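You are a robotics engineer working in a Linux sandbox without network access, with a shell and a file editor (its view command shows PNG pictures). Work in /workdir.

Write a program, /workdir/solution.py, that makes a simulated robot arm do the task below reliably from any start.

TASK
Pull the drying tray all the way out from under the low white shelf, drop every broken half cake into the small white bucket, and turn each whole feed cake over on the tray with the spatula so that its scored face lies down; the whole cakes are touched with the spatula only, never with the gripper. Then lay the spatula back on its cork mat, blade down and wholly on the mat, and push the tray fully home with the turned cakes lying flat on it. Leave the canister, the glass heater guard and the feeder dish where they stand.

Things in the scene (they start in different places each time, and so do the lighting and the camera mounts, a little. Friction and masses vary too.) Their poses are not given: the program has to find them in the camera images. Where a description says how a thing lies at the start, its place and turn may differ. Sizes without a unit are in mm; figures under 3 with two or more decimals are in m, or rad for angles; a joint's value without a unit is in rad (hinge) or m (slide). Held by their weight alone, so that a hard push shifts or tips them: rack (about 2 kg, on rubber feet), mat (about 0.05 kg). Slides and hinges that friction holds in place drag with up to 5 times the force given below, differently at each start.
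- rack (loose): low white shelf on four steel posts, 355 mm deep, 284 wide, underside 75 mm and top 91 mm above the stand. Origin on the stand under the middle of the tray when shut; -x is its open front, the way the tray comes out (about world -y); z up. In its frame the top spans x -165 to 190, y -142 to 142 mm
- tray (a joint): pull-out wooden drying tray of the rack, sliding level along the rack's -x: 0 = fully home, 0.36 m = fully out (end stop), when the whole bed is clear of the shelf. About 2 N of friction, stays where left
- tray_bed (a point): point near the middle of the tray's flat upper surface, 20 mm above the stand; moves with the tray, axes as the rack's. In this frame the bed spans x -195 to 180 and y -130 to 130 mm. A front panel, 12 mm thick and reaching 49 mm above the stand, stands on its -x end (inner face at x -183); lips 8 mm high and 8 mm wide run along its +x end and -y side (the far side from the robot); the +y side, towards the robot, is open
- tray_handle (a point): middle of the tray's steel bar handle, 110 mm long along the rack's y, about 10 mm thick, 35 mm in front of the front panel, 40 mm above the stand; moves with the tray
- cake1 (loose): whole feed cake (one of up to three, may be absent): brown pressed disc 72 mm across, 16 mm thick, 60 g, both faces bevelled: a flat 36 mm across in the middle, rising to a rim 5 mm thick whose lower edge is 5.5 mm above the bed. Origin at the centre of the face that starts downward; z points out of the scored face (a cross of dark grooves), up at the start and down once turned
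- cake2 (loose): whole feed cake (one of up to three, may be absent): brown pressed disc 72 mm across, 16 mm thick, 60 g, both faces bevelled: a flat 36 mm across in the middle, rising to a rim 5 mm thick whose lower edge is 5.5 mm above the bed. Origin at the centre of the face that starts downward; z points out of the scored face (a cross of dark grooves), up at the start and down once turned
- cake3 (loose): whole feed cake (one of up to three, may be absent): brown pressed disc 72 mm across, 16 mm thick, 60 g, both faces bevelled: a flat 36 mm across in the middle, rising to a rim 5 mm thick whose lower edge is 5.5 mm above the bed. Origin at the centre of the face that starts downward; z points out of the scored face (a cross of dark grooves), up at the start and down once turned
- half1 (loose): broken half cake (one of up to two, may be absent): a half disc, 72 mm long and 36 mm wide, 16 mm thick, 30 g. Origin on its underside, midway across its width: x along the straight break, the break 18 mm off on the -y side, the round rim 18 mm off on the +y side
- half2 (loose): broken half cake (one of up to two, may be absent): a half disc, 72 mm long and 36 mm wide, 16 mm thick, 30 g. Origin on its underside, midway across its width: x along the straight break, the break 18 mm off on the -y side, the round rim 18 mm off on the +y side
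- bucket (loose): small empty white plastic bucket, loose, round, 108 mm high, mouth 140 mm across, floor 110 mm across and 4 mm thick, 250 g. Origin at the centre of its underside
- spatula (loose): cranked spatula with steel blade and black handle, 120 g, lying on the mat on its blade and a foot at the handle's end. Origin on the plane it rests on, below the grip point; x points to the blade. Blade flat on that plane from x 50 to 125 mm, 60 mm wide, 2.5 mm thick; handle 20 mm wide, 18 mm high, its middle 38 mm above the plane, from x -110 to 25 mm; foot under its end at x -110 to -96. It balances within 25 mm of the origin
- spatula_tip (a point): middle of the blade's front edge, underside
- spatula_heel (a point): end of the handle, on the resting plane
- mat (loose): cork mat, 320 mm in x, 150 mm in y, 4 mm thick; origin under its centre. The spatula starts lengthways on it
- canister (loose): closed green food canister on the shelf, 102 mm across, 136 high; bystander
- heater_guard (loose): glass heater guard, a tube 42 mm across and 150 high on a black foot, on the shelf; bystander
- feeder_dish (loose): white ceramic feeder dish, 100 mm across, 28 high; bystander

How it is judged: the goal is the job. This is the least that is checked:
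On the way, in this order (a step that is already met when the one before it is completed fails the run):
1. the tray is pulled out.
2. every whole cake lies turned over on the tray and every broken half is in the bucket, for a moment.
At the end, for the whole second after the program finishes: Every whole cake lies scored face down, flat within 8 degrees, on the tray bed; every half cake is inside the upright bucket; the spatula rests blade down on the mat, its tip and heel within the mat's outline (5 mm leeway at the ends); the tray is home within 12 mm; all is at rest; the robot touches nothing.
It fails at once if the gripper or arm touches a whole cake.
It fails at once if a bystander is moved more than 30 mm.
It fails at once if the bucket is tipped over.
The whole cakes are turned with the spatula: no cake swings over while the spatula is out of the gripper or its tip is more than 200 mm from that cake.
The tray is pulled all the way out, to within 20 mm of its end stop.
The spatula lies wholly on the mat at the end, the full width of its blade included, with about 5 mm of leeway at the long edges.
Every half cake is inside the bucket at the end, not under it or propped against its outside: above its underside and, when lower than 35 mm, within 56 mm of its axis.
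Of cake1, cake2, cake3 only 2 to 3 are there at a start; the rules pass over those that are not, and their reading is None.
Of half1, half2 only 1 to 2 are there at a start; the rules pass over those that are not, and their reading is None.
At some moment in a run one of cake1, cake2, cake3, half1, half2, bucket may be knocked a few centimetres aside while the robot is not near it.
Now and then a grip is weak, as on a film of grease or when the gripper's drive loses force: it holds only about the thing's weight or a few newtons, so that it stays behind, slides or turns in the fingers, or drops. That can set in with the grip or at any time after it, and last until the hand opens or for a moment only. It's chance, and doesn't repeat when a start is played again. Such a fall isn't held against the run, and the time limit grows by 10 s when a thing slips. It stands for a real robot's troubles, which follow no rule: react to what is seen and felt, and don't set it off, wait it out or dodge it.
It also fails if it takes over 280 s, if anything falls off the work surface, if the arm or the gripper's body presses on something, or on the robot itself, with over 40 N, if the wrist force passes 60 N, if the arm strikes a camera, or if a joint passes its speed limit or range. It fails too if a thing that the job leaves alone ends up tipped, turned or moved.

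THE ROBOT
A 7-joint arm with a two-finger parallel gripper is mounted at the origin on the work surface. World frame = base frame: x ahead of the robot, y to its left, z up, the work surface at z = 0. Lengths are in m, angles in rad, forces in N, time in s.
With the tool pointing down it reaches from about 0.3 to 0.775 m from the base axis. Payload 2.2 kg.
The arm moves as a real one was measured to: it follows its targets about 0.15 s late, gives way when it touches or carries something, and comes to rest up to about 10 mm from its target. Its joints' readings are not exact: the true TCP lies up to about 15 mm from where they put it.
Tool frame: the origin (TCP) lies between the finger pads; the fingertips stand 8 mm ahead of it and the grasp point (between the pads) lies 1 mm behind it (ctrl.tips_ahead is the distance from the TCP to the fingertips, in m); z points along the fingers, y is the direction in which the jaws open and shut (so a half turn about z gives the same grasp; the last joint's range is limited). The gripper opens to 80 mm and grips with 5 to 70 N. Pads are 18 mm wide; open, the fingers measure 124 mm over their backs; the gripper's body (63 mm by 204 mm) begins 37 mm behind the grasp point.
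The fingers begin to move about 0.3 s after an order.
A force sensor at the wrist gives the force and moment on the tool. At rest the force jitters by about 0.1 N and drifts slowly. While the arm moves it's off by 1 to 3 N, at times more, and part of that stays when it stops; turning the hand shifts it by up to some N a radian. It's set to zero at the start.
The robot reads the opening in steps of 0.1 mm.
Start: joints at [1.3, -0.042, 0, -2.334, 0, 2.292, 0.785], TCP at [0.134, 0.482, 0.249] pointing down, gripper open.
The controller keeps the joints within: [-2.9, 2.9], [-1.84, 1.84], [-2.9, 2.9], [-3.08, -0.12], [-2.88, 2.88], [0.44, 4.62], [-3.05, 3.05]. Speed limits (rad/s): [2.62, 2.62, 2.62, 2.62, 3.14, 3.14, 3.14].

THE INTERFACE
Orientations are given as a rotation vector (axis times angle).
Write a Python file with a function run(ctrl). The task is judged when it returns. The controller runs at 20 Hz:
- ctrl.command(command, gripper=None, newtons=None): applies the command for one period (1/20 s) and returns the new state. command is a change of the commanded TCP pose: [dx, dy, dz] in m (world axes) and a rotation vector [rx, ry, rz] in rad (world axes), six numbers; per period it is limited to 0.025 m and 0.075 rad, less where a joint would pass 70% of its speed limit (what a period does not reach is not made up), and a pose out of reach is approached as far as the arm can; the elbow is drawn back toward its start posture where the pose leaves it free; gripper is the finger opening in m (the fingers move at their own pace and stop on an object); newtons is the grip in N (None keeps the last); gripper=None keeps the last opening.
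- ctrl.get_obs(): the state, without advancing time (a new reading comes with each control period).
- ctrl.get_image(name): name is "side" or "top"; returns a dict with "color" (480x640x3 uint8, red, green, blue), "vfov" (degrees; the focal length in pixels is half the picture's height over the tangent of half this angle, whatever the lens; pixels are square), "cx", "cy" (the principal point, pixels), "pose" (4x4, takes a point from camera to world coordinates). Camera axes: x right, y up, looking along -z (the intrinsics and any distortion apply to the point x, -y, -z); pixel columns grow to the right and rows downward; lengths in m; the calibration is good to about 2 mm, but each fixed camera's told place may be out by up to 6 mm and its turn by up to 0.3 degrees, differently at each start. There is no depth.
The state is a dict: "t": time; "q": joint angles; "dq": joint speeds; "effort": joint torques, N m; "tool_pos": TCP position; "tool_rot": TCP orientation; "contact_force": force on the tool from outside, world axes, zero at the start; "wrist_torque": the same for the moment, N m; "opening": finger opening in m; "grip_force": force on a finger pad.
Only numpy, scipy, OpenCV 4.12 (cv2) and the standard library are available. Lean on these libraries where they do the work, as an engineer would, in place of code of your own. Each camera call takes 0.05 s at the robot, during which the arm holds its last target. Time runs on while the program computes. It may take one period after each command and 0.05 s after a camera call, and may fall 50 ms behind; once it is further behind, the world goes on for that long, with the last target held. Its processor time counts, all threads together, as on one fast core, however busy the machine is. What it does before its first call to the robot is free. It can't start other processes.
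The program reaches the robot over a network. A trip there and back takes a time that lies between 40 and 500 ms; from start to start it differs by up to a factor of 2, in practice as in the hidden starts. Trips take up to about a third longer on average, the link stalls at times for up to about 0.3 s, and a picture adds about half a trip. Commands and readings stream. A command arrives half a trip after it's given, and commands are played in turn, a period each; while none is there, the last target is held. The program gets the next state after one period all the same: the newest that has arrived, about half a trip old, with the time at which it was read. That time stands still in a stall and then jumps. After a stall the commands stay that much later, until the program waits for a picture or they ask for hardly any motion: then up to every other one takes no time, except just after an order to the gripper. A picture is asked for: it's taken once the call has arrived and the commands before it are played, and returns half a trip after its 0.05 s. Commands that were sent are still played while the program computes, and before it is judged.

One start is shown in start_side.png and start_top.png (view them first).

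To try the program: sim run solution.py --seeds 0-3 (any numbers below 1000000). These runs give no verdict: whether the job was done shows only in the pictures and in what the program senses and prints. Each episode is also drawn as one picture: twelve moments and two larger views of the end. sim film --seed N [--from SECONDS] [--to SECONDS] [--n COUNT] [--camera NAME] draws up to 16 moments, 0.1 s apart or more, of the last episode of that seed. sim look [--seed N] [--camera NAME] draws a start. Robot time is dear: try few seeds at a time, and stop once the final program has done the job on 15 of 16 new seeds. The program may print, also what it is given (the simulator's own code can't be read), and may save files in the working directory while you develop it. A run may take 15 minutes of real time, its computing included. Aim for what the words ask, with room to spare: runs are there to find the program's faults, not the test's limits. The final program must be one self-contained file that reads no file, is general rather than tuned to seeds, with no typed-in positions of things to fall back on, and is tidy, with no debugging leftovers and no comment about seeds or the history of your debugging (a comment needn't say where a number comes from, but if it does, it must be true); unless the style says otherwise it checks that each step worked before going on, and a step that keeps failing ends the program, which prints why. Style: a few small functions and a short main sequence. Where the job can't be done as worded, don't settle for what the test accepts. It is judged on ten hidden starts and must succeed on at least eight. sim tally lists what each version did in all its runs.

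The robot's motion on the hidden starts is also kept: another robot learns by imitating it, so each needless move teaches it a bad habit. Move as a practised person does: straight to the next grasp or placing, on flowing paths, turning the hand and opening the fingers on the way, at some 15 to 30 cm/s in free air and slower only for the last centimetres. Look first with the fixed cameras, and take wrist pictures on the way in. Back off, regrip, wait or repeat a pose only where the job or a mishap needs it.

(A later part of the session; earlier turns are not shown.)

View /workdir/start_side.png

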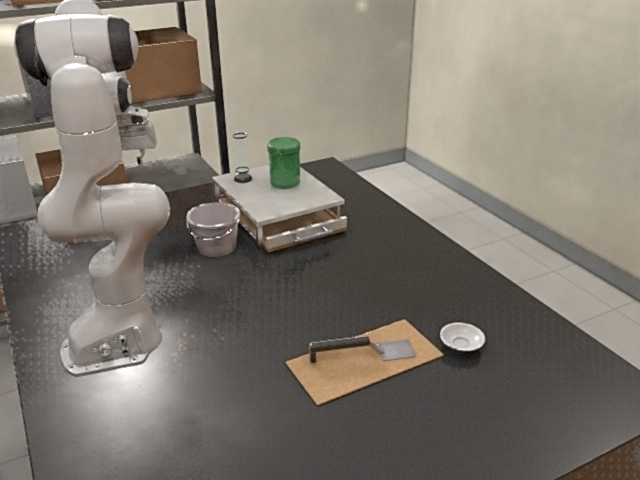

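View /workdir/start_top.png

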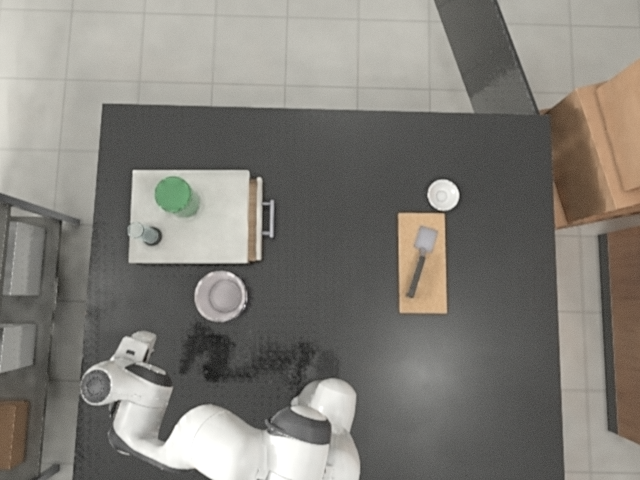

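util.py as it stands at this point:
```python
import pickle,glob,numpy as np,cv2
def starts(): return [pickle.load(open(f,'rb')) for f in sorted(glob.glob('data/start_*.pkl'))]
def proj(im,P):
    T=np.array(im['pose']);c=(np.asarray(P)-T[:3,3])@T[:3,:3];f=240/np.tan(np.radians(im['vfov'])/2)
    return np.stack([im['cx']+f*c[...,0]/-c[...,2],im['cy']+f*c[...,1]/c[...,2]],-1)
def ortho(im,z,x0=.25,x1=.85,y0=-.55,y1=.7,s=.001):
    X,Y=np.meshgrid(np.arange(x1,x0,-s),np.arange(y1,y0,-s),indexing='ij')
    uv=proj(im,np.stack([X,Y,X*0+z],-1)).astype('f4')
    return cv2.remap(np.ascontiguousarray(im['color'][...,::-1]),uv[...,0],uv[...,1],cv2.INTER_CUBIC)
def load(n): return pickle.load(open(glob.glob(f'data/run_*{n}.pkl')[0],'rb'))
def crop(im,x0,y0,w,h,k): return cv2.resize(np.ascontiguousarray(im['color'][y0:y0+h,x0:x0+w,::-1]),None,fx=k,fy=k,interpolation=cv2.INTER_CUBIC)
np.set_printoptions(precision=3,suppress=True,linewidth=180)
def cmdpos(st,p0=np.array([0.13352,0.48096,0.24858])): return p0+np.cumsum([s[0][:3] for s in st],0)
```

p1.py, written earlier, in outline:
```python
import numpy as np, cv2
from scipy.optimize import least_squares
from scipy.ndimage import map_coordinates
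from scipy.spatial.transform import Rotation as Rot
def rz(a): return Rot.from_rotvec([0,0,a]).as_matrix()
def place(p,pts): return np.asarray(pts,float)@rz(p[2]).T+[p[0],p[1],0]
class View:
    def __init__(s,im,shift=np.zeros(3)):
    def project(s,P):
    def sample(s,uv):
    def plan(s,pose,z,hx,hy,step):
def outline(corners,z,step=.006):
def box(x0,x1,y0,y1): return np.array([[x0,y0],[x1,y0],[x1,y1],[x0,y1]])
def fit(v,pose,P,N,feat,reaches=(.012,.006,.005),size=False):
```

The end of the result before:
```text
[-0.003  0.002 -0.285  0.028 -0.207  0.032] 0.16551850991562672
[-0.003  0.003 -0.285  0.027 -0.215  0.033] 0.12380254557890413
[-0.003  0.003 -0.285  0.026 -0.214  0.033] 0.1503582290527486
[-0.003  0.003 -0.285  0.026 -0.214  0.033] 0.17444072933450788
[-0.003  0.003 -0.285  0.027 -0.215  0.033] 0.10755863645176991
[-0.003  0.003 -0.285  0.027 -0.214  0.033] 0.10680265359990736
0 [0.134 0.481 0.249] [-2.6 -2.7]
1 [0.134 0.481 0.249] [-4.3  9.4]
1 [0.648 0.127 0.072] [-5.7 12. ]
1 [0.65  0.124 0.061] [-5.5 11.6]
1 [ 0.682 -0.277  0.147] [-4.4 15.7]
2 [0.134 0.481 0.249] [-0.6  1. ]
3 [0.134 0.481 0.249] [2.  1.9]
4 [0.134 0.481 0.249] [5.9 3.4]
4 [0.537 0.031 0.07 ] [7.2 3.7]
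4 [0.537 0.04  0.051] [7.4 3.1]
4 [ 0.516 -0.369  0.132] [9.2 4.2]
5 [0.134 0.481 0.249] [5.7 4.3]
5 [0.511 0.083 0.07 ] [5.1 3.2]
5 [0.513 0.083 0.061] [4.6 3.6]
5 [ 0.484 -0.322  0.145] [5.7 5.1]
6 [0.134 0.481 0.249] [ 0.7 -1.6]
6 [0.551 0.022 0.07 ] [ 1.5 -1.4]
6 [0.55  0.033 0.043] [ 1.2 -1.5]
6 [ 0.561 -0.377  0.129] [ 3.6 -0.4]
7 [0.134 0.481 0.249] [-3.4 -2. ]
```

```bash
cd /workdir; python3 -c "
from util import *
from p1 import *
rows=[]
for n in ['095430','278603']:
  st,ims=load(n);t=View(ims[0][3]);P,N=outline(box(-.165,.19,-.142,.142),.091)
  p=fit(t,find_rack(t),P,N,lambda c:c[...,2])[0][:3]
  im,_=View(ims[6][3]).plan((*place(p,[-.36,0,0])[:2],p[2]),.028,.22,.15,.001)
  g=lambda a:cv2.cvtColor(np.clip(a,0,255).astype('u1'),cv2.COLOR_GRAY2BGR)
  b=cv2.GaussianBlur(im,(0,0),2)
  rows.append(np.hstack([np.clip(im[...,::-1],0,255).astype('u1'),g((im[...,0]-100)*2),g((b[...,1]-b[...,2])*4),g((b[...,1]-b[...,2])/(b[...,0]-b[...,2])*400-50)]))
r=[]
for d in starts():
  im,_=View(d['top']).plan((.5,-.38,0),.004,.22,.15,.001);r.append(np.clip(im[...,::-1],0,255).astype('u1'))
rows+=[np.hstack(r[:4]),np.hstack(r[4:])]
cv2.imwrite('m.png',np.vstack(rows))"
```

View /workdir/m.png

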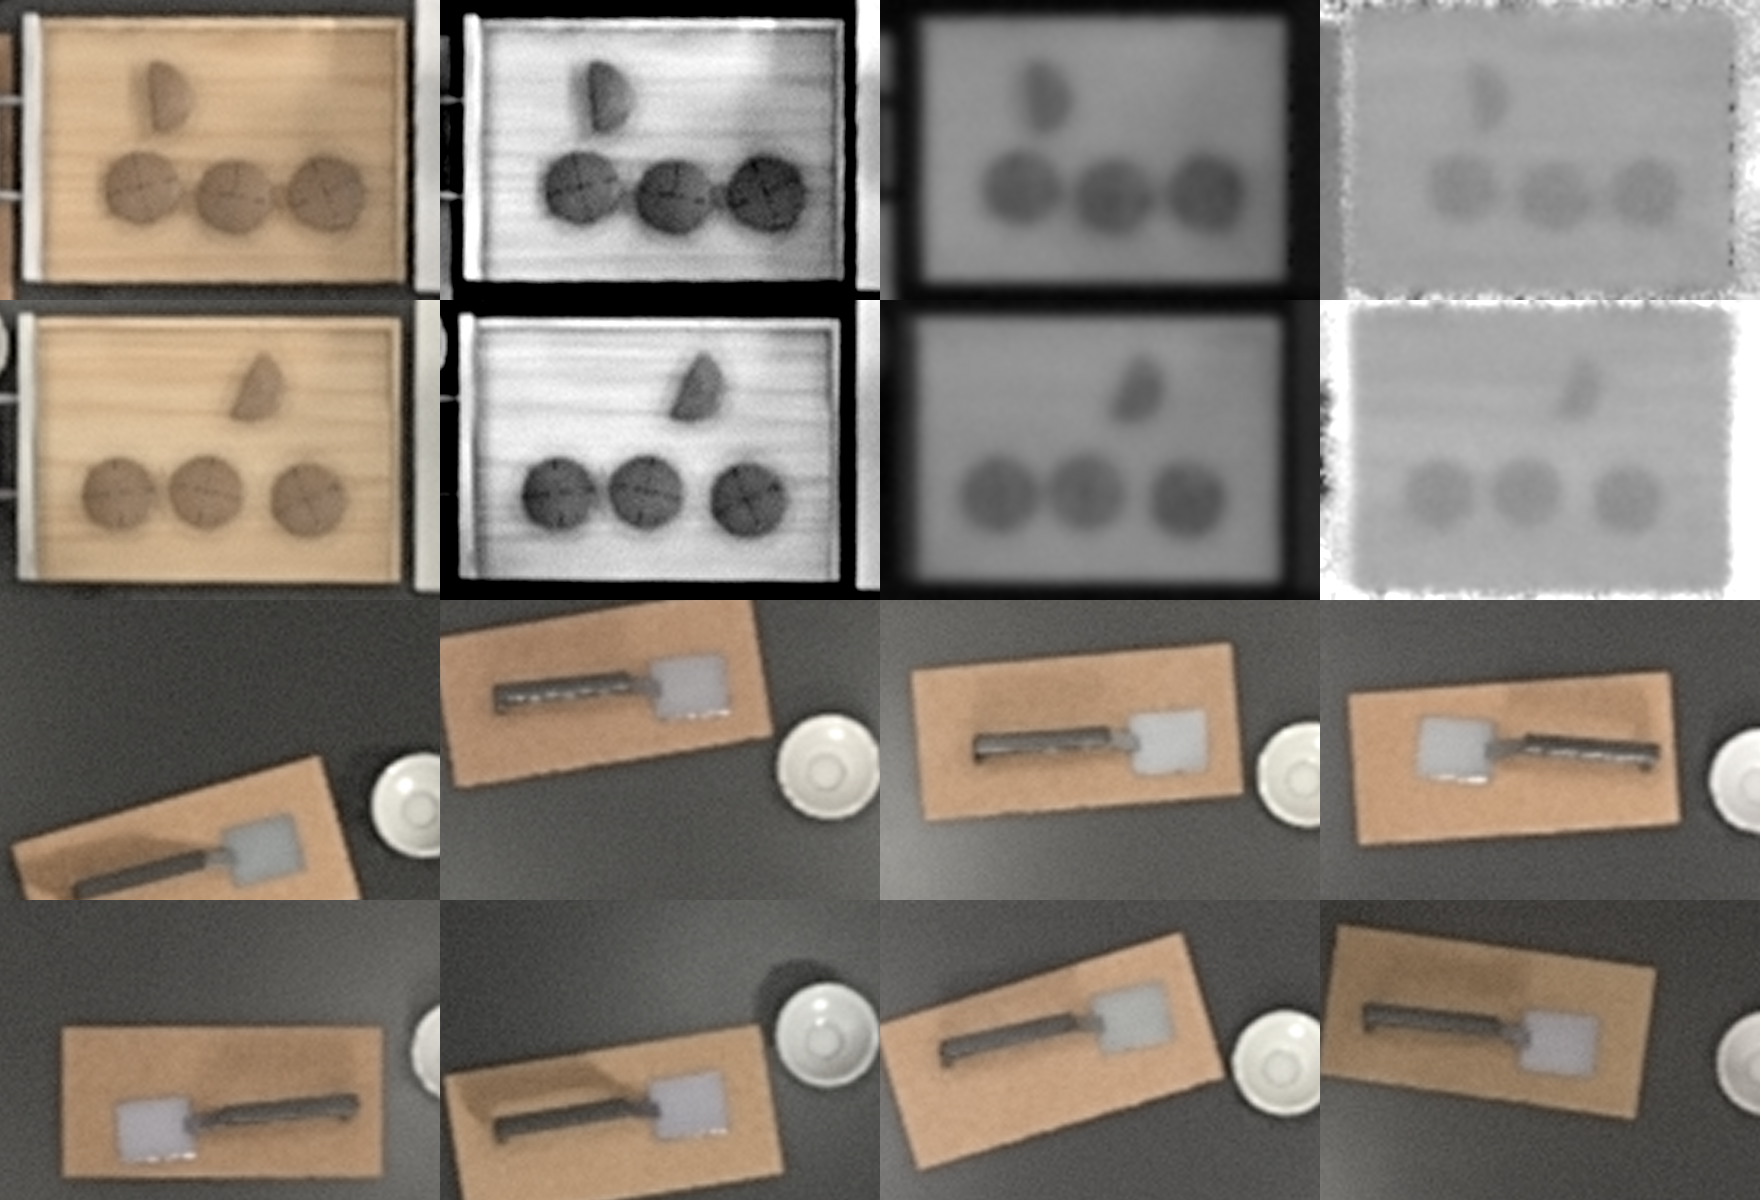

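```bash
cd /workdir; cat > vis.py <<'E'
"""Pull out the drying tray, bin the broken halves, turn the whole cakes with the spatula, tidy up.

All places are measured in the top camera. The arm is tied to that camera by watching the dark
cap on its wrist. A planar pose is (x, y, yaw); a hand pose is (x, y, z, yaw, pitch, roll).
"""
import cv2
import numpy as np
from scipy.optimize import minimize
from scipy.spatial.transform import Rotation

PI = np.pi
BED_Z, MAT_Z, BAR_Z, PANEL_Z, SHELF_Z, RIM_Z = 0.020, 0.004, 0.040, 0.049, 0.091, 0.108
BAR_X, STROKE = -0.230, 0.360
BED_LOW, BED_HIGH = np.array([-0.183, -0.122]), np.array([0.172, 0.130])  # inside panel and lips
CAKE_R = 0.036
TIP_X, GRIP_Z = 0.125, 0.038  # spatula: blade tip ahead of, and blade below, the grip point
UP = np.array([0.0, 0.0, 1.0])


class Failure(Exception):
    """A step that could not be done."""


# ---------------------------------------------------------------- geometry

def spin(yaw):
    c, s = np.cos(yaw), np.sin(yaw)
    return np.array([[c, -s, 0], [s, c, 0], [0, 0, 1]])


def world(pose, points):
    """Points given in the frame of a planar pose, in the world."""
    return np.asarray(points) @ spin(pose[2]).T + [pose[0], pose[1], 0]


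def local(pose, xy):
    """World places in the frame of a planar pose."""
    return (np.asarray(xy)[..., :2] - pose[:2]) @ spin(pose[2])[:2, :2]


def nearest(angle, to, period):
    """The angle, give or take whole periods, that is closest to another."""
    return angle - period * np.round((angle - to) / period)


def outline(corners, z, tint, step=0.008):
    """Edge samples (point, outward normal, tint) along an anticlockwise line of corners.

    The tint weighs log red, green and blue so that the inside comes out higher than the outside.
    """
    rows = []
    for a, b in zip(np.array(corners[:-1]), np.array(corners[1:])):
        length = np.linalg.norm(b - a)
        count = max(1, round(length / step))
        for t in (np.arange(count) + 0.5) / count:
            rows.append([[*(a + t * (b - a)), z], [(b - a)[1] / length, (a - b)[0] / length, 0], tint])
    return np.array(rows)


def box(x0, x1, y0, y1):
    return [(x1, y0), (x1, y1), (x0, y1), (x0, y0), (x1, y0)]


def arc(radius, sweep=2 * PI, y=0.0):
    return [(radius * np.cos(a), y + radius * np.sin(a)) for a in np.linspace(0, sweep, round(sweep * 5) + 1)]


WHITE, DARK, WARM, STEEL = (0, 0, 1), (0, -1, 0), (1, 0, -1), (-1, 0, 1.3)
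SHELF = outline(box(-0.165, 0.190, -0.142, 0.142), SHELF_Z, WHITE, 0.02)
PANEL = outline(box(-0.195, -0.183, -0.130, 0.130), PANEL_Z, WHITE)
MAT = outline(box(-0.160, 0.160, -0.075, 0.075), MAT_Z, WARM, 0.02)
BUCKET = outline(arc(0.071), RIM_Z, WHITE, 0.02)
CAKE = outline(arc(CAKE_R), BED_Z + 0.010, DARK)
HALF = outline(arc(CAKE_R, PI, -0.018) + [(CAKE_R, -0.018)], BED_Z + 0.011, DARK)
BLADE = outline([(0.05, -0.03), (TIP_X, -0.03), (TIP_X, 0.03), (0.05, 0.03)], 0.002, STEEL)
SPATULA = np.vstack([BLADE, outline([(0.025, 0.01), (-0.11, 0.01), (-0.11, -0.01), (0.025, -0.01)],
                                    GRIP_Z + 0.003, DARK)])
CAP = outline(arc(0.033), 0, DARK)
CAP_CENTRE, CAP_SLANT = np.array([-0.003, 0.003, -0.285]), Rotation.from_rotvec([0.027, -0.214, 0])


def raised(shape, dz):
    return shape + [[0, 0, dz], [0, 0, 0], [0, 0, 0]]


# ---------------------------------------------------------------- seeing

class View:
    """One picture, in which outlines of known size are fitted."""

    def __init__(self, image):
        self.log = np.log(np.asarray(image["color"], np.float32) + 20)
        pose = np.asarray(image["pose"])
        f = self.log.shape[0] / 2 / np.tan(np.radians(image["vfov"]) / 2)
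        lens = np.array([[f, 0, -image["cx"]], [0, -f, -image["cy"]], [0, 0, -1]])
        self.eye, self.rays = pose[:3, 3], pose[:3, :3] @ lens.T

    def colour(self, places, points):
        """Log colour at every place plus every point."""
        a, b = np.float32((np.atleast_2d(places) - self.eye) @ self.rays), np.float32(points @ self.rays)
        u, v, w = (a[:, None, i] + b[:, i] for i in range(3))
        return cv2.remap(self.log, u / w, v / w, cv2.INTER_LINEAR, borderMode=cv2.BORDER_REPLICATE)

    def match(self, shape, places, yaw, width=0.0025):
        """How well the shape's edges show at each place: 0 not at all, towards 1 sharply all round."""
        points, normals = shape[:, 0] @ spin(yaw).T, shape[:, 1] @ spin(yaw).T * width
        step = self.colour(places, points - normals) - self.colour(places, points + normals)
        step = np.einsum("pnc,nc->pn", step, np.float32(shape[:, 2]))
        return np.mean(step / (np.abs(step) + 0.15), axis=1)

    def refine(self, shape, pose, reach=0.004):
        """The best pose near a guess, and its match."""
        simplex = np.vstack([np.zeros(3), np.diag([reach, reach, 10 * reach])]) + pose
        best = minimize(lambda p: -self.match(shape, [p[0], p[1], 0], p[2])[0], pose, method="Nelder-Mead",
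                        options={"initial_simplex": simplex, "xatol": 5e-4, "fatol": 1e-3, "maxfev": 120})
        return best.x, -best.fun

    def search(self, shape, places, yaws, width=0.004):
        """The best pose among these places and yaws, refined, and its match."""
        scores = np.array([self.match(shape, places, yaw, width) for yaw in yaws])
        i, j = np.unravel_index(scores.argmax(), scores.shape)
        return self.refine(shape, np.r_[places[j, :2], yaws[i]], width)


def grid(pose, x0, x1, y0, y1, step):
    x, y = np.meshgrid(np.arange(x0, x1 + 1e-6, step), np.arange(y0, y1 + 1e-6, step))
    return world(pose, np.c_[x.ravel(), y.ravel(), np.zeros(x.size)])


def degrees(first, last, step):
    return np.radians(np.arange(first, last + 1e-6, step))


def need(found, least, name):
    if found[1] < least:
        raise Failure(f"cannot see the {name}")
    return found[0]


def find_rack(view):
    return need(view.search(SHELF, grid((0, 0, 0), 0.35, 0.8, 0.05, 0.6, 0.015), degrees(70, 110, 4), 0.012), 0.4, "shelf")


def find_mat(view):
    return need(view.search(MAT, grid((0, 0, 0), 0.25, 0.75, -0.65, -0.1, 0.015), degrees(-36, 36, 4), 0.012), 0.25, "mat")


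def find_bucket(view, rack):
    return view.search(BUCKET, grid(rack, -0.25, 0.25, 0.19, 0.4, 0.005), [0.0])


def find_travel(view, rack):
    """How far the tray is out."""
    travel = np.arange(-0.004, STROKE + 0.01, 0.001)
    scores = view.match(PANEL, world(rack, -travel[:, None] * [1, 0, 0]), rack[2], 0.004)
    return need((travel[scores.argmax()], scores.max()), 0.2, "tray")


def find_all(view, shape, places, yaws, least):
    found = []
    while len(places):
        pose, score = view.search(shape, places, yaws)
        print('   ', np.round(pose, 3), round(score, 2))
        if score < least or len(found) > 3:
            break
        found.append(pose)
        places = places[np.linalg.norm(places[:, :2] - pose[:2], axis=1) > 0.05]
    return found


def find_cakes(view, bed):
    return [p[:2] for p in find_all(view, CAKE, grid(bed, -0.15, 0.15, -0.11, 0.125, 0.004), [0.0], 0.3)]


def find_halves(view, bed, cakes):
    places = grid(bed, -0.165, 0.16, -0.11, 0.125, 0.006)
    for cake in cakes:
        places = places[np.linalg.norm(places[:, :2] - cake, axis=1) > 0.042]
    return find_all(view, HALF, places, degrees(0, 345, 15), 0.3)


def scoring(view, cake):
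    """Depth in log brightness of the darkest cross on a cake's upper face."""
    angles, radii = degrees(0, 357, 3), np.linspace(0.008, 0.028, 8)
    arms = np.array([[[r, y, 0] for r in radii for y in (-0.005, 0, 0.005)] @ spin(a).T for a in angles])
    places = grid((*cake, 0), -0.002, 0.002, -0.002, 0.002, 0.002) + UP * (BED_Z + 0.015)
    grey = view.colour(places, arms.reshape(-1, 3)).mean(-1).reshape(len(places), 4, -1, len(radii), 3)
    return (grey @ [0.5, -1, 0.5]).mean((1, 3)).max()


def find_spatula(view, mat):
    yaws = mat[2] + np.r_[degrees(-24, 24, 4), degrees(156, 204, 4)]
    return view.search(raised(SPATULA, MAT_Z), grid(mat, -0.07, 0.07, -0.06, 0.06, 0.007), yaws, 0.005)


def find_cap(view, obs):
    """Where the hand is seen less where the joints put it, and the match."""
    wrist = Rotation.from_rotvec(obs["tool_rot"]) * Rotation.from_rotvec(UP * (PI / 4 - obs["q"][6]))
    slant = (wrist * CAP_SLANT).as_matrix()
    centre = obs["tool_pos"] + wrist.apply(CAP_CENTRE)
    shape = np.stack([CAP[:, 0] @ slant.T + UP * centre[2], CAP[:, 1] @ slant.T, CAP[:, 2]], axis=1)
    places = grid((*centre[:2], 0), -0.025, 0.025, -0.025, 0.025, 0.001)
    scores = view.match(shape, places, 0)
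    return places[scores.argmax(), :2] - centre[:2], scores.max()
E
cat > t1.py <<'E'
from util import *
from vis import *
import time
for d in starts():
    t=time.process_time();v=View(d['top']);r=find_rack(v);t1=time.process_time();m=find_mat(v);t2=time.process_time()
    s=find_spatula(v,m);t3=time.process_time()
    print(r,m,round(find_travel(v,r),3),find_bucket(v,r),s,find_cap(v,d['obs']),np.diff([t,t1,t2,t3,time.process_time()]))
for n in ['095430','278603']:
    st,ims=load(n);r=find_rack(View(ims[0][3]));v=View(ims[6][3]);tr=find_travel(v,r);bed=np.r_[world(r,[-tr,0,0])[:2],r[2]]
    t=time.process_time();c=find_cakes(v,bed);h=find_halves(v,bed,c);print(tr,local(bed,c),local(bed,h),[scoring(v,k) for k in c],scoring(v,bed[:2]+[.06,.12]),time.process_time()-t)
E
python3 t1.py | sed 's/array//g;s/np.float32//g'
```

```text
[0.635 0.37  1.643] [ 0.461 -0.25  -0.281] 0.007 (([0.374, 0.245, 0.06 ]), np.float64(0.401045024394989)) (([ 0.456, -0.257, -0.249]), np.float64(0.5605432391166687)) (([-0.004,  0.01 ]), (0.8043593)) [0.049 0.058 0.03  0.021]
[0.55  0.264 1.585] [ 0.449 -0.438 -0.163] 0.003 (([0.308, 0.314, 0.043]), np.float64(0.37847745418548584)) (([ 0.442, -0.433, -0.105]), np.float64(0.4869581162929535)) (([ 0.   , -0.001]), (0.74434644)) [0.044 0.059 0.03  0.019]
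[0.534 0.325 1.489] [ 0.484 -0.393 -0.081] 0.018 (([0.288, 0.336, 0.018]), np.float64(0.3967839181423187)) (([ 0.481, -0.381, -0.082]), np.float64(0.5019241571426392)) (([0.006, 0.004]), (0.6968692)) [0.05  0.056 0.029 0.019]
[0.556 0.273 1.505] [ 0.48  -0.366 -0.07 ] 0.014 (([0.315, 0.315, 0.059]), np.float64(0.3466203808784485)) (([ 0.502, -0.377,  3.185]), np.float64(0.43604394793510437)) (([0.006, 0.003]), (0.7783309)) [0.045 0.058 0.03  0.019]
[0.622 0.353 1.498] [ 0.507 -0.322 -0.001] 0.013 (([0.296, 0.299, 0.013]), np.float64(0.43823352456092834)) (([ 0.521, -0.307,  3.055]), np.float64(0.5442208051681519)) (([-0.001,  0.001]), (0.7832799)) [0.041 0.055 0.029 0.019]
[0.574 0.401 1.531] [ 0.448 -0.299 -0.163] 0.002 (([0.297, 0.329, 0.017]), np.float64(0.43464359641075134)) (([ 0.44 , -0.31 , -0.158]), np.float64(0.6121805906295776)) (([0.002, 0.002]), (0.7703871)) [0.043 0.062 0.031 0.02 ]
[0.572 0.346 1.529] [ 0.445 -0.372 -0.295] 0.007 (([0.311, 0.355, 0.033]), np.float64(0.42098450660705566)) (([ 0.446, -0.392, -0.224]), np.float64(0.5520157814025879)) (([-0.002, -0.003]), (0.61860746)) [0.043 0.055 0.03  0.018]
[0.61  0.356 1.553] [ 0.452 -0.402  0.14 ] 0.021 (([ 0.309,  0.359, -0.001]), np.float64(0.4507582485675812)) (([ 0.431, -0.395,  0.096]), np.float64(0.540367066860199)) (([-0.004, -0.002]), (0.6791701)) [0.044 0.058 0.028 0.023]
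    [ 0.489 -0.166  0.072] 0.42
    [ 0.58  -0.151 -0.041] 0.36
    [ 0.485 -0.073 -0.04 ] 0.39
    [ 0.494  0.022 -0.034] 0.35
    [0.631 0.05  0.037] 0.22
    [ 0.398 -0.227  4.714] 0.32
    [ 0.413 -0.028  4.669] 0.3
    [0.417 0.085 4.72 ] 0.34
    [0.415 0.034 4.726] 0.29
0.355 [[-0.087  0.038]
 [-0.066 -0.052]
 [ 0.005  0.048]
 [ 0.1    0.045]] [[-0.154  0.124]
 [ 0.045  0.123]
 [ 0.159  0.127]] [np.float64(0.03605475276708603), np.float64(0.024658188223838806), np.float64(0.03771837800741196), np.float64(0.04031182825565338)] 0.006056591868400574 0.24788732800000002
    [ 0.513 -0.111 -0.037] 0.53
    [ 0.513 -0.199 -0.006] 0.51
    [ 0.503 -0.009  0.039] 0.5
    [ 0.617 -0.064  0.039] 0.3
    [ 0.641  0.044 -0.007] 0.17
    [ 0.432 -0.249  4.785] 0.3
    [0.431 0.041 4.708] 0.27
0.361 [[-0.014  0.042]
 [-0.102  0.044]
 [ 0.088  0.051]
 [ 0.032 -0.062]] [[-0.151  0.125]] [np.float64(0.04228930175304413), np.float64(0.03357910364866257), np.float64(0.039525195956230164), np.float64(0.036866992712020874)] 0.013757795095443726 0.1637661170000002
```

```bash
cd /workdir; python3 -c "
from util import *
from vis import *
rows=[]
for n in ['095430','278603']:
    st,ims=load(n);r=find_rack(View(ims[0][3]));v=View(ims[6][3]);bed=np.r_[world(r,[-.36,0,0])[:2],r[2]]
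    P=grid(bed,-.21,.21,-.15,.15,.001)+UP*.03;L=v.colour(P[:421]*0+P[:421],(P[::421]-P[0])).transpose(1,0,2)
    L=L-np.median(L[40:260,40:380].reshape(-1,3),0)
    print(n,'cake',L[185:200,100:130].mean((0,1)),L[185:200,290:320].mean((0,1)),'shadow',L[80:110,125:135].mean((0,1)),L[40:60,340:370].mean((0,1)))
    g=lambda t,s:np.clip(128+300*cv2.GaussianBlur(np.float32(L@t),(0,0),s),0,255).astype('u1')
    rows.append(np.hstack([g([0,-1,0],.1),g([0,-2,2],1),g([1.5,-3.5,2],1),g([1,-3,1.5],1)]))
cv2.imwrite('m.png',np.vstack(rows))"
```

View /workdir/m.png

```text
095430 cake [-0.285 -0.309 -0.295] [-0.348 -0.369 -0.347] shadow [-0.105 -0.114 -0.124] [-0.059 -0.07  -0.081]
278603 cake [-0.285 -0.309 -0.293] [-0.323 -0.346 -0.327] shadow [0.08  0.08  0.081] [-0.057 -0.06  -0.058]
```

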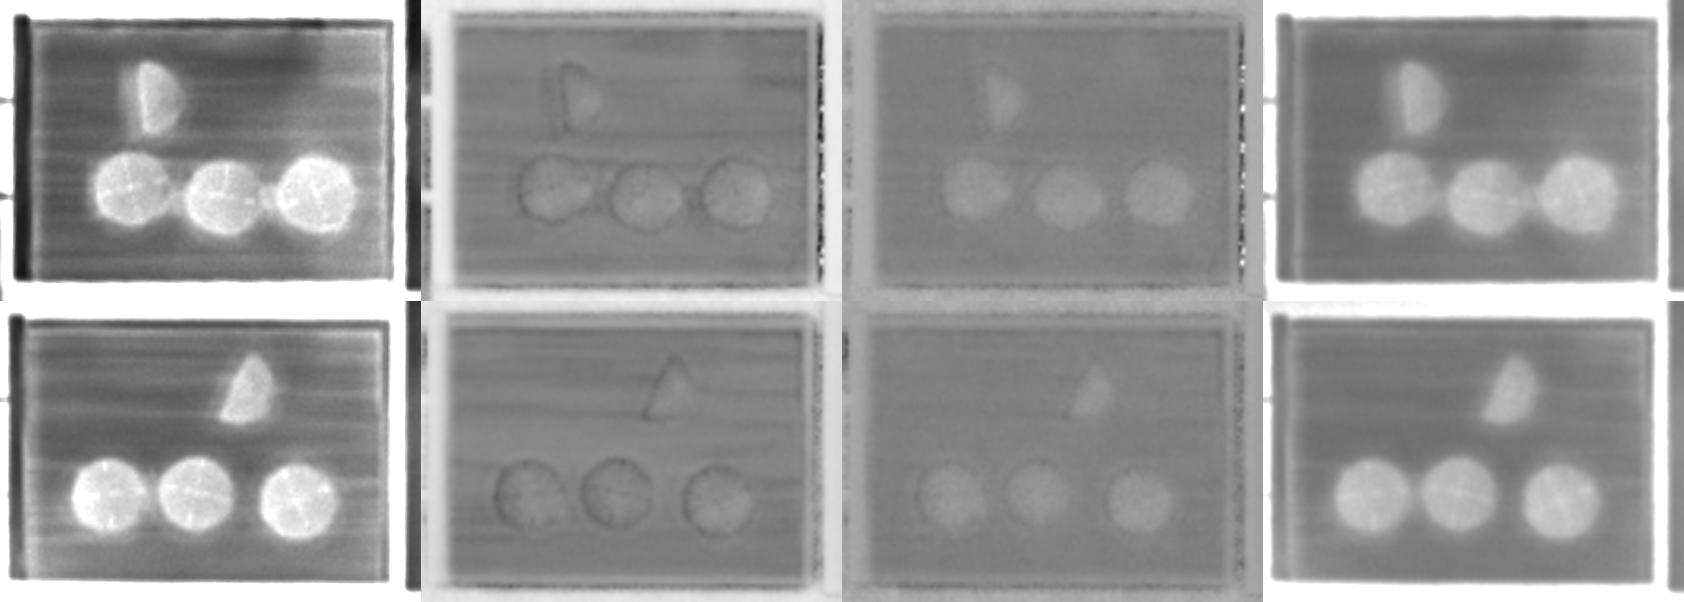

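```bash
cd /workdir; python3 - <<'E'
s=open('vis.py').read()
a=s.index('def find_all');b=s.index('def scoring')
s=s[:a]+'''def find_pieces(view, bed):
    """Whole cakes (x, y) and halves (x, y, yaw) on the tray; the outline that fits best claims a place."""
    places = grid(bed, -0.165, 0.156, -0.108, 0.114, 0.006)
    models = [(CAKE, 0.0)] + [(HALF, yaw) for yaw in degrees(0, 345, 15)]
    scores = np.array([view.match(shape, places, yaw, 0.004) for shape, yaw in models])
    cakes, halves = [], []
    while scores.max() > 0.25:
        i, j = np.unravel_index(scores.argmax(), scores.shape)
        pose, score = view.refine(models[i][0], np.r_[places[j, :2], models[i][1]])
        print('   ', 'half' if i else 'cake', np.round(local(bed,pose), 3), round(pose[2],2), round(scores.max(), 2), round(score, 2))
        apart = np.linalg.norm(places[:, :2] - places[j, :2], axis=1)
        scores[0, apart < (0.045 if i else 0.055)] = 0
        scores[1:, apart < (0.03 if i else 0.045)] = 0
        if score > 0.32:
            halves.append(pose) if i else cakes.append(pose[:2])
    return cakes, halves


'''+s[b:]
open('vis.py','w').write(s)
E
cat > mot.py <<'E'


# ---------------------------------------------------------------- moving

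FLIP = Rotation.from_rotvec([PI, 0, 0])
FAST, SLOW, TURN_RATE = 0.28, 0.04, 1.2


def attitude(angles):
    return Rotation.from_euler("ZYX", angles)


class Arm:
    """Steers the hand in the top camera's world."""

    def __init__(self, ctrl):
        self.ctrl, self.obs = ctrl, ctrl.get_obs()
        self.shift = np.zeros(6)  # seen pose less read pose
        angles = (Rotation.from_rotvec(self.obs["tool_rot"]) * FLIP).as_euler("ZYX")
        self.sent = np.r_[self.obs["tool_pos"], angles]

    @property
    def target(self):
        return self.sent + self.shift

    @property
    def pose(self):
        angles = (Rotation.from_rotvec(self.obs["tool_rot"]) * FLIP).as_euler("ZYX")
        return np.r_[self.obs["tool_pos"], nearest(angles, self.sent[3:], 2 * PI)] + self.shift

    @property
    def force(self):
        return np.asarray(self.obs["contact_force"])

    def step(self, pose, opening=None, newtons=None):
        pose = pose - self.shift
        turn = (attitude(pose[3:]) * attitude(self.sent[3:]).inv()).as_rotvec()
        self.obs = self.ctrl.command(np.r_[pose[:3] - self.sent[:3], turn], gripper=opening, newtons=newtons)
        self.sent = pose

    def move(self, *legs, opening=None, stop=None):
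        """Flow through (pose, speed) legs with rounded corners; true if stop() cut the move short."""
        path = [self.target]
        for pose, speed in legs:
            change = pose - path[-1]
            seconds = max(np.linalg.norm(change[:3]) / speed, np.linalg.norm(change[3:]) / TURN_RATE)
            path.extend(np.linspace(path[-1], pose, int(seconds * 20) + 2)[1:])
        window = np.hanning(10)[1:-1]
        path = np.array([path[0]] * 6 + path + [path[-1]] * 7)
        for i in range(len(path) - 7):
            self.step(window @ path[i:i + 8] / window.sum(), opening)
            if stop and stop():
                return True
        return False

    def descend(self, legs, pose, newtons, speed=SLOW, opening=None):
        """Follow the legs, then go on slowly to the pose; true if something pushed back on the way."""
        way = pose[:3] - legs[-1][0][:3]
        free = []

        def blocked():
            if np.linalg.norm(self.pose[:3] - pose[:3]) > np.linalg.norm(way) or len(free) < 4:
                free.append(self.force)
            return np.linalg.norm(self.force - np.mean(free[-4:], axis=0)) > newtons
        return self.move(*legs, (pose, speed), opening=opening, stop=blocked)

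    def fingers(self, opening, newtons=None):
        """Open or close until the fingers stop; returns the opening."""
        seen = []
        while len(seen) < 40:
            self.step(self.target, opening, newtons)
            seen.append(self.obs["opening"])
            if abs(seen[-1] - opening) < 0.004 or (len(seen) > 13 and np.ptp(seen[-4:]) < 0.0003):
                break
        return seen[-1]

    def look(self):
        """Take a picture, and note in it where the hand really is."""
        view = View(self.ctrl.get_image("top"))
        self.obs = self.ctrl.get_obs()
        shift, score = find_cap(view, self.obs)
        print('  look', round(self.obs['t'],1), np.round(shift*1e3,1), round(score,2), np.round(np.abs(self.obs['dq']).max(),2))
        if score > 0.45:
            self.shift[:2] = shift
        return view
    def rep(s,m):print(m,round(s.obs['t'],2),'at',np.round(s.pose*1000).astype(int),'err',np.round(1000*(s.pose-s.target)).astype(int),'F',np.round(s.force,1),'open',round(s.obs['opening'],4),'q7',round(s.obs['q'][6],2))


def hand(point, yaw, pitch=0.0, roll=0.0):
    return np.r_[point, yaw, pitch, roll]


def moved(pose, by):
    return pose + np.r_[by, 0, 0, 0]


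# ---------------------------------------------------------------- the job

def corner(rack, z):
    """A hand pose off the shelf's near front corner, clear of what stands on the shelf."""
    return hand(world(rack, [-0.22, 0.21, z]), rack[2] - PI / 2)


def at_bar(rack, travel):
    """The hand on the tray's bar; near the shelf it leans away to keep its body clear."""
    lean = np.interp(travel, [0.05, 0.2], [np.radians(25), 0])
    return hand(world(rack, [BAR_X - travel, 0, BAR_Z]), rack[2] - PI / 2, 0, lean)


def pull_tray(arm, view, rack):
    via = [(corner(rack, 0.22), FAST)]
    for _ in range(4):
        travel = find_travel(view, rack)
        print('travel', travel)
        if travel > STROKE - 0.010:
            return view
        grasp = at_bar(rack, travel)
        back = attitude(grasp[3:]).apply(UP)
        r=arm.descend(via + [(moved(grasp, back * 0.10), FAST), (moved(grasp, back * 0.035), 0.15)],
                    moved(grasp, back * -0.003), 8, 0.05, opening=0.036)
        arm.rep(f'bar {r}')
        if arm.fingers(0, 25) > 0.005:
            arm.rep('gripped')
            stops = [t for t in (0.05, 0.2, STROKE - 0.02) if t > travel]
            arm.move(*[(at_bar(rack, t), 0.2) for t in stops], (at_bar(rack, STROKE + 0.012), 0.06))
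        arm.rep('pulled')
        arm.step(arm.target, 0.034)
        arm.move((arm.pose, SLOW))
        arm.fingers(0.034)
        arm.move((moved(arm.target, attitude(arm.target[3:]).apply(UP) * 0.06), FAST))
        view, via = arm.look(), []
    raise Failure("the tray does not come out")


def bin_halves(arm, view, rack, bed):
    via = []
    for _ in range(6):
        cakes, halves = find_pieces(view, bed)
        if not halves:
            return view
        half = min(halves, key=lambda h: np.linalg.norm(h[:2] - arm.pose[:2]))
        grasp = hand([*half[:2], BED_Z + 0.008], nearest(half[2], 0, PI))
        r=arm.descend(via + [(moved(grasp, UP * 0.08), FAST), (moved(grasp, UP * 0.018), 0.15)], moved(grasp, UP * -0.016), 2.5, 0.03, opening=0.06)
        arm.rep(f'half {r}')
        arm.shift[2] += grasp[2] - arm.pose[2]
        print('zshift', arm.shift[2])
        grasp[2] += 0.002
        arm.step(arm.target, 0, 15)
        arm.move((grasp, SLOW))
        arm.fingers(0, 15)
        arm.rep('gripped')
        bucket = need(find_bucket(arm.look(), rack), 0.15, "bucket")
        over = hand([*bucket[:2], RIM_Z + 0.04], rack[2] - PI / 2)
        arm.move((moved(grasp, UP * 0.07), FAST), (corner(rack, 0.15), FAST), (over, FAST), (moved(over, UP * -0.045), 0.15))
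        arm.rep('bucket')
        arm.fingers(0.05)
        arm.move((over, FAST))
        view, via = arm.look(), [(corner(rack, 0.15), FAST)]
    raise Failure("a half cake does not get into the bucket")


def holding(tip, heading, sign, dip=0.0):
    """The hand pose that puts the blade's tip there; sign -1 when the spatula points backwards in the hand."""
    return hand(tip - attitude([heading, dip, 0]).apply([TIP_X, 0, -GRIP_Z]), heading + (sign < 0) * PI, sign * dip)


def take_spatula(arm, view, mat, via):
    pose = need(find_spatula(view, mat), 0.25, "spatula")
    yaw = nearest(pose[2], 0, PI)
    grasp = hand([*pose[:2], MAT_Z + GRIP_Z], yaw)
    arm.descend(via + [(moved(grasp, UP * 0.08), FAST), (moved(grasp, UP * 0.025), 0.15)], moved(grasp, UP*-.002), 8, 0.06, opening=0.05)
    arm.fingers(0, 70)
    arm.rep('spatula')
    return np.sign(np.cos(pose[2] - yaw))


DIP = np.radians(6)


def turn_cake(arm, cake, heading, sign, fix):
    def tip(ahead, z):
        return holding(world((*cake, heading), [ahead, 0, BED_Z + z]) - fix, heading, sign, DIP)
    arm.move((tip(-0.058, 0.008), 0.1), (tip(-0.052, -0.004), 0.03), (tip(-0.018, -0.003), 0.04))
    arm.rep('under');arm.ctrl.get_image('side')
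    swing = [(tip(0.044 - r * np.cos(a), r * np.sin(a)), 0.07) for a, r in zip(degrees(10, 120, 10), np.linspace(0.061, 0.054, 12))]
    arm.move(*swing)
    arm.rep('over')


def run(ctrl):
    arm = Arm(ctrl)
    view = arm.look()
    rack, mat = find_rack(view), find_mat(view)
    bed = np.r_[world(rack, [-STROKE, 0, 0])[:2], rack[2]]
    view = pull_tray(arm, view, rack)
    view = bin_halves(arm, view, rack, bed)
    cakes = sorted(find_pieces(view, bed)[0], key=lambda c: c[1])
    sign = take_spatula(arm, view, mat, [(corner(rack, 0.15), FAST)])
    heading = rack[2] - PI / 2
    via = [(moved(arm.target, UP * 0.08), FAST)]
    for cake in cakes:
        hover = holding(world((*cake, heading), [-0.06, 0, BED_Z + 0.025]), heading, sign)
        arm.move(*via, (moved(hover, UP * 0.04), FAST), (hover, 0.15))
        view = arm.look(); ctrl.get_image('side')
        p = arm.pose
        exp = p[:3] + attitude(p[3:]).apply([0, 0, -GRIP_Z])
        b, sc = view.refine(raised(BLADE, exp[2]), np.r_[exp[:2], heading])
        fix = world(b, [TIP_X, 0, 0]) - world(np.r_[exp[:2], p[3] - (sign < 0) * PI], [TIP_X, 0, 0])
        print('blade', np.round(fix * 1000), round(b[2] - heading, 3), round(sc, 2))
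        cs = find_pieces(view, bed)[0]; print([round(scoring(view, c), 3) for c in cs])
        turn_cake(arm, cake, heading, sign, fix * 0)
        via = []
    arm.move((moved(hover, UP * 0.04), FAST))
    view = arm.look(); ctrl.get_image('side')
    cs = find_pieces(view, bed)[0]; print([round(scoring(view, c), 3) for c in cs])
E
cat vis.py mot.py logwrap.py > dev.py; time sim run dev.py --seeds 1-2
```

```text
seed 1: ran (65.4 s, 0.72 s of it while the program computed)
  peaks (forces smoothed over 0.04 s; joint_speed as a share of its limit): {'wrist_N': 14.21, 'joint_speed': 0.57}
  printed:
      look 0.1 [-4. 10.] 0.8 0.0
    travel 0.006999999999999999
    bar False 4.34 at [646 132  46  73  10 436] err [-7 -3  9  1 10  0] F [-0.4 -2.8  2.2] open 0.0359 q7 0.34
    gripped 5.25 at [646 134  38  85   7 435] err [-6 -2  1 12  7 -1] F [-1.2 -1.5 -1.6] open 0.0099 q7 0.36
    pulled 7.91 at [ 670 -215   38   57    2    5] err [ -9  15  -2 -16   2   5] F [-4.7  5.  -2.3] open 0.0083 q7 0.35
      look 9.6 [-6. 17.] 0.75 0.16
    travel 0.353
        half [-0.139 -0.053] 5.55 0.73 0.67
        half [-0.069  0.052] -0.08 0.6 0.54
        cake [0.101 0.045] -0.02 0.54 0.47
        half [ 0.035 -0.046] 0.29 0.53 0.47
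        half [-0.157  0.029] 0.26 0.47 0.4
        half [-0.094  0.104] 3.67 0.47 0.44
        half [-0.165 -0.088] 3.44 0.44 0.39
        half [-0.119  0.063] 3.13 0.37 0.35
        half [ 0.1   -0.103] 1.59 0.37 0.34
        half [ 0.076 -0.102] 1.66 0.34 0.35
        half [-0.073 -0.102] 1.59 0.34 0.32
        half [ 0.144 -0.103] 1.6 0.34 0.34
        half [-0.117 -0.015] 5.97 0.33 0.32
        half [-0.144 -0.102] 1.67 0.32 0.33
        half [-0.038 -0.103] 1.6 0.31 0.29
        half [-0.124  0.034] 3.13 0.3 0.3
        half [-0.167  0.068] 0.78 0.3 0.27
        half [-0.096 -0.101] 1.62 0.29 0.32
        half [-0.161  0.015] 5.89 0.29 0.28
        half [-0.069  0.077] 3.12 0.29 0.3
        half [-0.069  0.052] 6.2 0.27 0.54
        half [ 0.046 -0.102] 1.66 0.26 0.29
        half [ 0.035 -0.069] 5.74 0.25 0.29
        half [ 0.027 -0.014] 2.67 0.25 0.22
    half True 10.43 at [ 656 -149   95  201   15   24] err [ 12  -2  25 -59  15  24] F [-0.5  1.7  2.4] open 0.0587 q7 0.33
    zshift -0.06719328977492925
    gripped 11.59 at [ 651 -146   24  242  -19    0] err [  7   2  -6 -18 -19   0] F [-1.   0.1  0.1] open 0.0005 q7 0.3
      look 11.8 [-4. 14.] 0.76 0.0
    bucket 14.57 at [368 242 117  85  18  -9] err [-6 -3 14 12 18 -9] F [-1.6  1.  -0.3] open 0.0005 q7 1.22
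      look 16.2 [-1. 10.] 0.8 0.18
        cake [0.101 0.044] -0.07 0.55 0.49
        half [ 0.034 -0.044] 0.3 0.54 0.47
        cake [-0.089  0.056] -0.01 0.48 0.47
        half [-0.081 -0.102] 1.62 0.36 0.34
        half [ 0.096 -0.102] 1.61 0.35 0.34
        half [ 0.128 -0.102] 1.61 0.34 0.33
        half [-0.164 -0.096] 3.73 0.33 0.33
        half [-0.028 -0.102] 1.58 0.32 0.29
        half [-0.109 -0.103] 1.59 0.31 0.29
        half [ 0.075 -0.102] 1.66 0.3 0.35
        half [-0.141 -0.102] 1.65 0.3 0.32
        half [ 0.033 -0.103] 1.61 0.27 0.27
        half [ 0.031 -0.073] 5.49 0.26 0.23
        half [-0.161  0.078] 0.04 0.26 0.26
        half [-0.16  -0.021] 0.02 0.26 0.23
        half [ 0.028 -0.012] 2.62 0.26 0.21
        half [-0.161 -0.055] 0.02 0.26 0.24
    half False 19.74 at [695  48  18 292  20 -10] err [ -8   0   6 -12  20 -10] F [-0.7 -0.4  0.1] open 0.06 q7 0.54
    zshift -0.056714419425157994
    gripped 20.79 at [699  49  29 291   8  -7] err [ -3   1  -1 -13   8  -7] F [-0.5  0.   0.2] open 0.0031 q7 0.54
      look 21.0 [-6. 13.] 0.68 0.01
    bucket 23.52 at [368 243 117  83  20  -6] err [-6 -2 14 11 20 -6] F [-0.3 -0.5 -0.8] open 0.0005 q7 1.24
      look 25.1 [-1. 10.] 0.8 0.21
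        cake [0.101 0.044] 0.0 0.55 0.5
        half [ 0.033 -0.043] 0.3 0.54 0.47
        cake [-0.089  0.056] 0.09 0.49 0.47
        half [ 0.08  -0.103] 1.57 0.36 0.34
        half [ 0.111 -0.102] 1.66 0.36 0.35
        half [-0.077 -0.102] 1.61 0.35 0.33
        half [-0.14  -0.103] 1.59 0.33 0.31
        half [ 0.142 -0.103] 1.59 0.32 0.32
        half [-0.105 -0.102] 1.56 0.31 0.29
        half [-0.03  -0.103] 1.58 0.3 0.29
        half [ 0.049 -0.102] 1.65 0.27 0.3
        half [ 0.026 -0.014] 2.63 0.26 0.23
        half [ 0.036 -0.069] 5.77 0.26 0.29
        half [-0.16   0.078] 0.06 0.25 0.25
        half [-0.161 -0.021] 0.08 0.25 0.24
    half True 26.98 at [659  55 119 252 -33 -33] err [-42   7  28 -52 -33 -33] F [1.2 0.5 1.6] open 0.06 q7 0.59
    zshift -0.14725622451477846
    gripped 28.18 at [705  49  21 291 -16 -16] err [  4   1  -9 -13 -16 -16] F [-0.9  0.2  0.3] open 0.0005 q7 0.53
      look 28.5 [-5. 13.] 0.7 0.02
    bucket 30.97 at [370 242 115  90  16 -21] err [ -4  -3  12  17  16 -21] F [ 0.1 -0.6 -1.4] open 0.0005 q7 1.22
      look 32.6 [ 0. 11.] 0.8 0.14
        half [ 0.033 -0.042] 0.28 0.54 0.46
        cake [0.101 0.044] -0.03 0.54 0.48
        cake [-0.09   0.056] -0.09 0.49 0.48
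        half [-0.073 -0.102] 1.61 0.35 0.33
        half [ 0.107 -0.103] 1.59 0.35 0.32
        half [ 0.144 -0.103] 1.63 0.33 0.33
        half [ 0.081 -0.102] 1.59 0.33 0.33
        half [-0.141 -0.103] 1.59 0.33 0.31
        half [-0.109 -0.103] 1.58 0.31 0.3
        half [-0.028 -0.103] 1.58 0.3 0.29
        half [ 0.037 -0.066] 5.87 0.27 0.29
        half [-0.162  0.077] 0.04 0.26 0.25
        half [-0.16  -0.026] 0.02 0.26 0.24
        half [ 0.027 -0.014] 2.64 0.25 0.21
    half True 33.27 at [406 200 147  51 -10   9] err [-35  55  -2 -26 -10   9] F [1.8 0.3 1.6] open 0.0597 q7 1.16
    zshift -0.26650683678957754
    gripped 40.67 at [689  50  30 260 -17 -28] err [-12   2   0 -20 -17 -28] F [-0.9 -0.6 -0.5] open 0.0005 q7 0.59
      look 41.1 [-4. 12.] 0.75 0.04
    bucket 43.57 at [373 243 118  90  22 -28] err [ -1  -1  15  17  22 -28] F [-1.8 -0.   0.5] open 0.0005 q7 1.2
      look 45.3 [ 0. 11.] 0.81 0.13
        half [ 0.074 -0.021] 0.32 0.56 0.5
        cake [0.101 0.047] -0.01 0.53 0.46
        cake [-0.089  0.056] 0.01 0.49 0.47
        half [ 0.075 -0.103] 1.67 0.37 0.37
        half [-0.077 -0.102] 1.61 0.35 0.34
        half [ 0.117 -0.102] 1.63 0.35 0.35
        half [-0.142 -0.102] 1.67 0.33 0.33
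        half [-0.105 -0.102] 1.63 0.31 0.3
        half [-0.028 -0.103] 1.59 0.31 0.3
        half [0.076 0.01 ] 6.0 0.31 0.26
        half [ 0.052 -0.103] 1.64 0.29 0.32
        half [ 0.143 -0.103] 1.59 0.27 0.33
        half [-0.16   0.077] 0.06 0.27 0.25
        half [-0.161 -0.025] 0.05 0.26 0.25
        half [-0.161 -0.054] 0.02 0.25 0.24
        half [ 0.078 -0.043] 5.9 0.25 0.3
    half True 45.99 at [404 201 148  53 -13   8] err [-37  56  -1 -26 -13   8] F [ 0.4 -1.5  1.6] open 0.0596 q7 1.17
    zshift -0.3860133150438789
    gripped 52.55 at [672  86  28 301 -16 -29] err [ -4  -1  -2 -18 -16 -29] F [-0.  -0.4  0.8] open 0.0005 q7 0.6
      look 52.7 [-3. 12.] 0.78 0.06
    bucket 55.14 at [376 255 116  88  28 -33] err [  3   1  13  16  28 -33] F [-0.5 -0.1  0.1] open 0.0005 q7 1.22
      look 56.9 [ 1. 11.] 0.81 0.12
        half [ 0.075 -0.022] 0.32 0.55 0.5
        cake [0.1  0.05] 0.01 0.53 0.45
        cake [-0.09   0.056] -0.03 0.5 0.45
        half [ 0.075 -0.102] 1.66 0.37 0.36
        half [ 0.1   -0.103] 1.61 0.36 0.33
        half [-0.077 -0.102] 1.6 0.36 0.33
        half [ 0.143 -0.103] 1.58 0.34 0.33
        half [-0.14  -0.103] 1.59 0.33 0.31
        half [0.075 0.006] 6.03 0.31 0.25
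        half [-0.106 -0.102] 1.62 0.31 0.29
        half [-0.028 -0.103] 1.59 0.31 0.29
        half [ 0.051 -0.103] 1.65 0.28 0.31
        half [-0.161  0.076] 0.06 0.25 0.25
        half [-0.16  -0.023] 0.04 0.25 0.23
    half True 58.48 at [588 101 117 209 -21 -21] err [-67   9   6 -93 -21 -21] F [-2.5 -1.8  1.4] open 0.06 q7 0.73
    zshift -0.4747509576099317
    gripped 59.52 at [671  88  26 303 -10 -22] err [ -6   1  -4 -22 -10 -22] F [-0.4  0.1  0. ] open 0.001 q7 0.58
      look 59.8 [-2. 12.] 0.77 0.12
    bucket 62.21 at [381 245 102 103  21 -32] err [  8  -1  -1  30  21 -32] F [-0.3 -1.5 -0.2] open 0.0005 q7 1.2
      look 64.0 [ 3. 12.] 0.82 0.11
    Traceback (most recent call last):
      File "/workdir/dev.py", line 427, in run
        try:_run(L)
            ~~~~^^^
      File "/workdir/dev.py", line 395, in run
        view = bin_halves(arm, view, rack, bed)
      File "/workdir/dev.py", line 358, in bin_halves
        raise Failure("a half cake does not get into the bucket")
    program.Failure: a half cake does not get into the bucket
    
    LOG data/run_19810761481.pkl
seed 2: ran (25.81 s, 0.07 s of it while the program computed)
  peaks (forces smoothed over 0.04 s; joint_speed as a share of its limit): {'wrist_N': 19.95, 'joint_speed': 0.62}
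  printed:
      look 0.2 [6. 3.] 0.78 0.0
    travel 0.014000000000000002
    bar False 4.4 at [533  31  43 -66  22 428] err [-7  1  5  0 22 -8] F [-0.7 -0.2 -0.4] open 0.0359 q7 0.05
    gripped 5.24 at [536  32  38 -67   8 443] err [-4  2  1 -2  8  7] F [-2.7 -1.1  4.4] open 0.0102 q7 0.05
    pulled 7.79 at [ 513 -305   41  -78   -4    3] err [ -4  23   1 -13  -4   3] F [-2.6  7.8  0.1] open 0.0103 q7 0.16
      look 9.8 [13.  6.] 0.81 0.08
    travel 0.323
    bar False 11.57 at [ 514 -273   43  -59   13   11] err [-6  6  6  6 13 11] F [-0.1 -0.   0.1] open 0.0359 q7 0.28
    gripped 12.42 at [ 515 -272   39  -56   14   12] err [-4  8  2  9 14 12] F [-0.7  2.4  0.2] open 0.0119 q7 0.29
    pulled 13.42 at [ 517 -295   39  -69    1   18] err [ 0 33 -1 -4  1 18] F [ 0.7 17.6 -1.6] open 0.0121 q7 0.27
      look 15.4 [10.  6.] 0.81 0.22
    travel 0.018
    bar True 18.03 at [536  19  56 -66  11 425] err [ -4  -8  18   0  11 -12] F [ 0.2 -3.7  7.8] open 0.0359 q7 0.27
    pulled 18.93 at [537  24  44 -64  10 426] err [ -3  -3   7   1  10 -11] F [ 0.2 -0.3  1.1] open 0.0015 q7 0.26
      look 20.5 [8. 8.] 0.82 0.21
    travel 0.018
    bar False 22.2 at [535  22  49 -65  14 426] err [ -4  -4  12   0  14 -10] F [ 0.3 -2.2  5.5] open 0.0359 q7 0.26
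    pulled 22.97 at [534  26  40 -62  19 430] err [-6 -1  3  3 19 -7] F [-0.2 -0.3  0.4] open 0.0032 q7 0.25
      look 24.5 [8. 8.] 0.82 0.21
    Traceback (most recent call last):
      File "/workdir/dev.py", line 427, in run
        try:_run(L)
            ~~~~^^^
      File "/workdir/dev.py", line 394, in run
        view = pull_tray(arm, view, rack)
      File "/workdir/dev.py", line 331, in pull_tray
        raise Failure("the tray does not come out")
    program.Failure: the tray does not come out
    
    LOG data/run_19788073709.pkl
seed 1 drawn, picture: /workdir/pics/film_14_1.png
seed 2 drawn, picture: /workdir/pics/film_14_2.png
2 run

real	0m51.945s
user	0m0.023s
sys	0m0.009s
```

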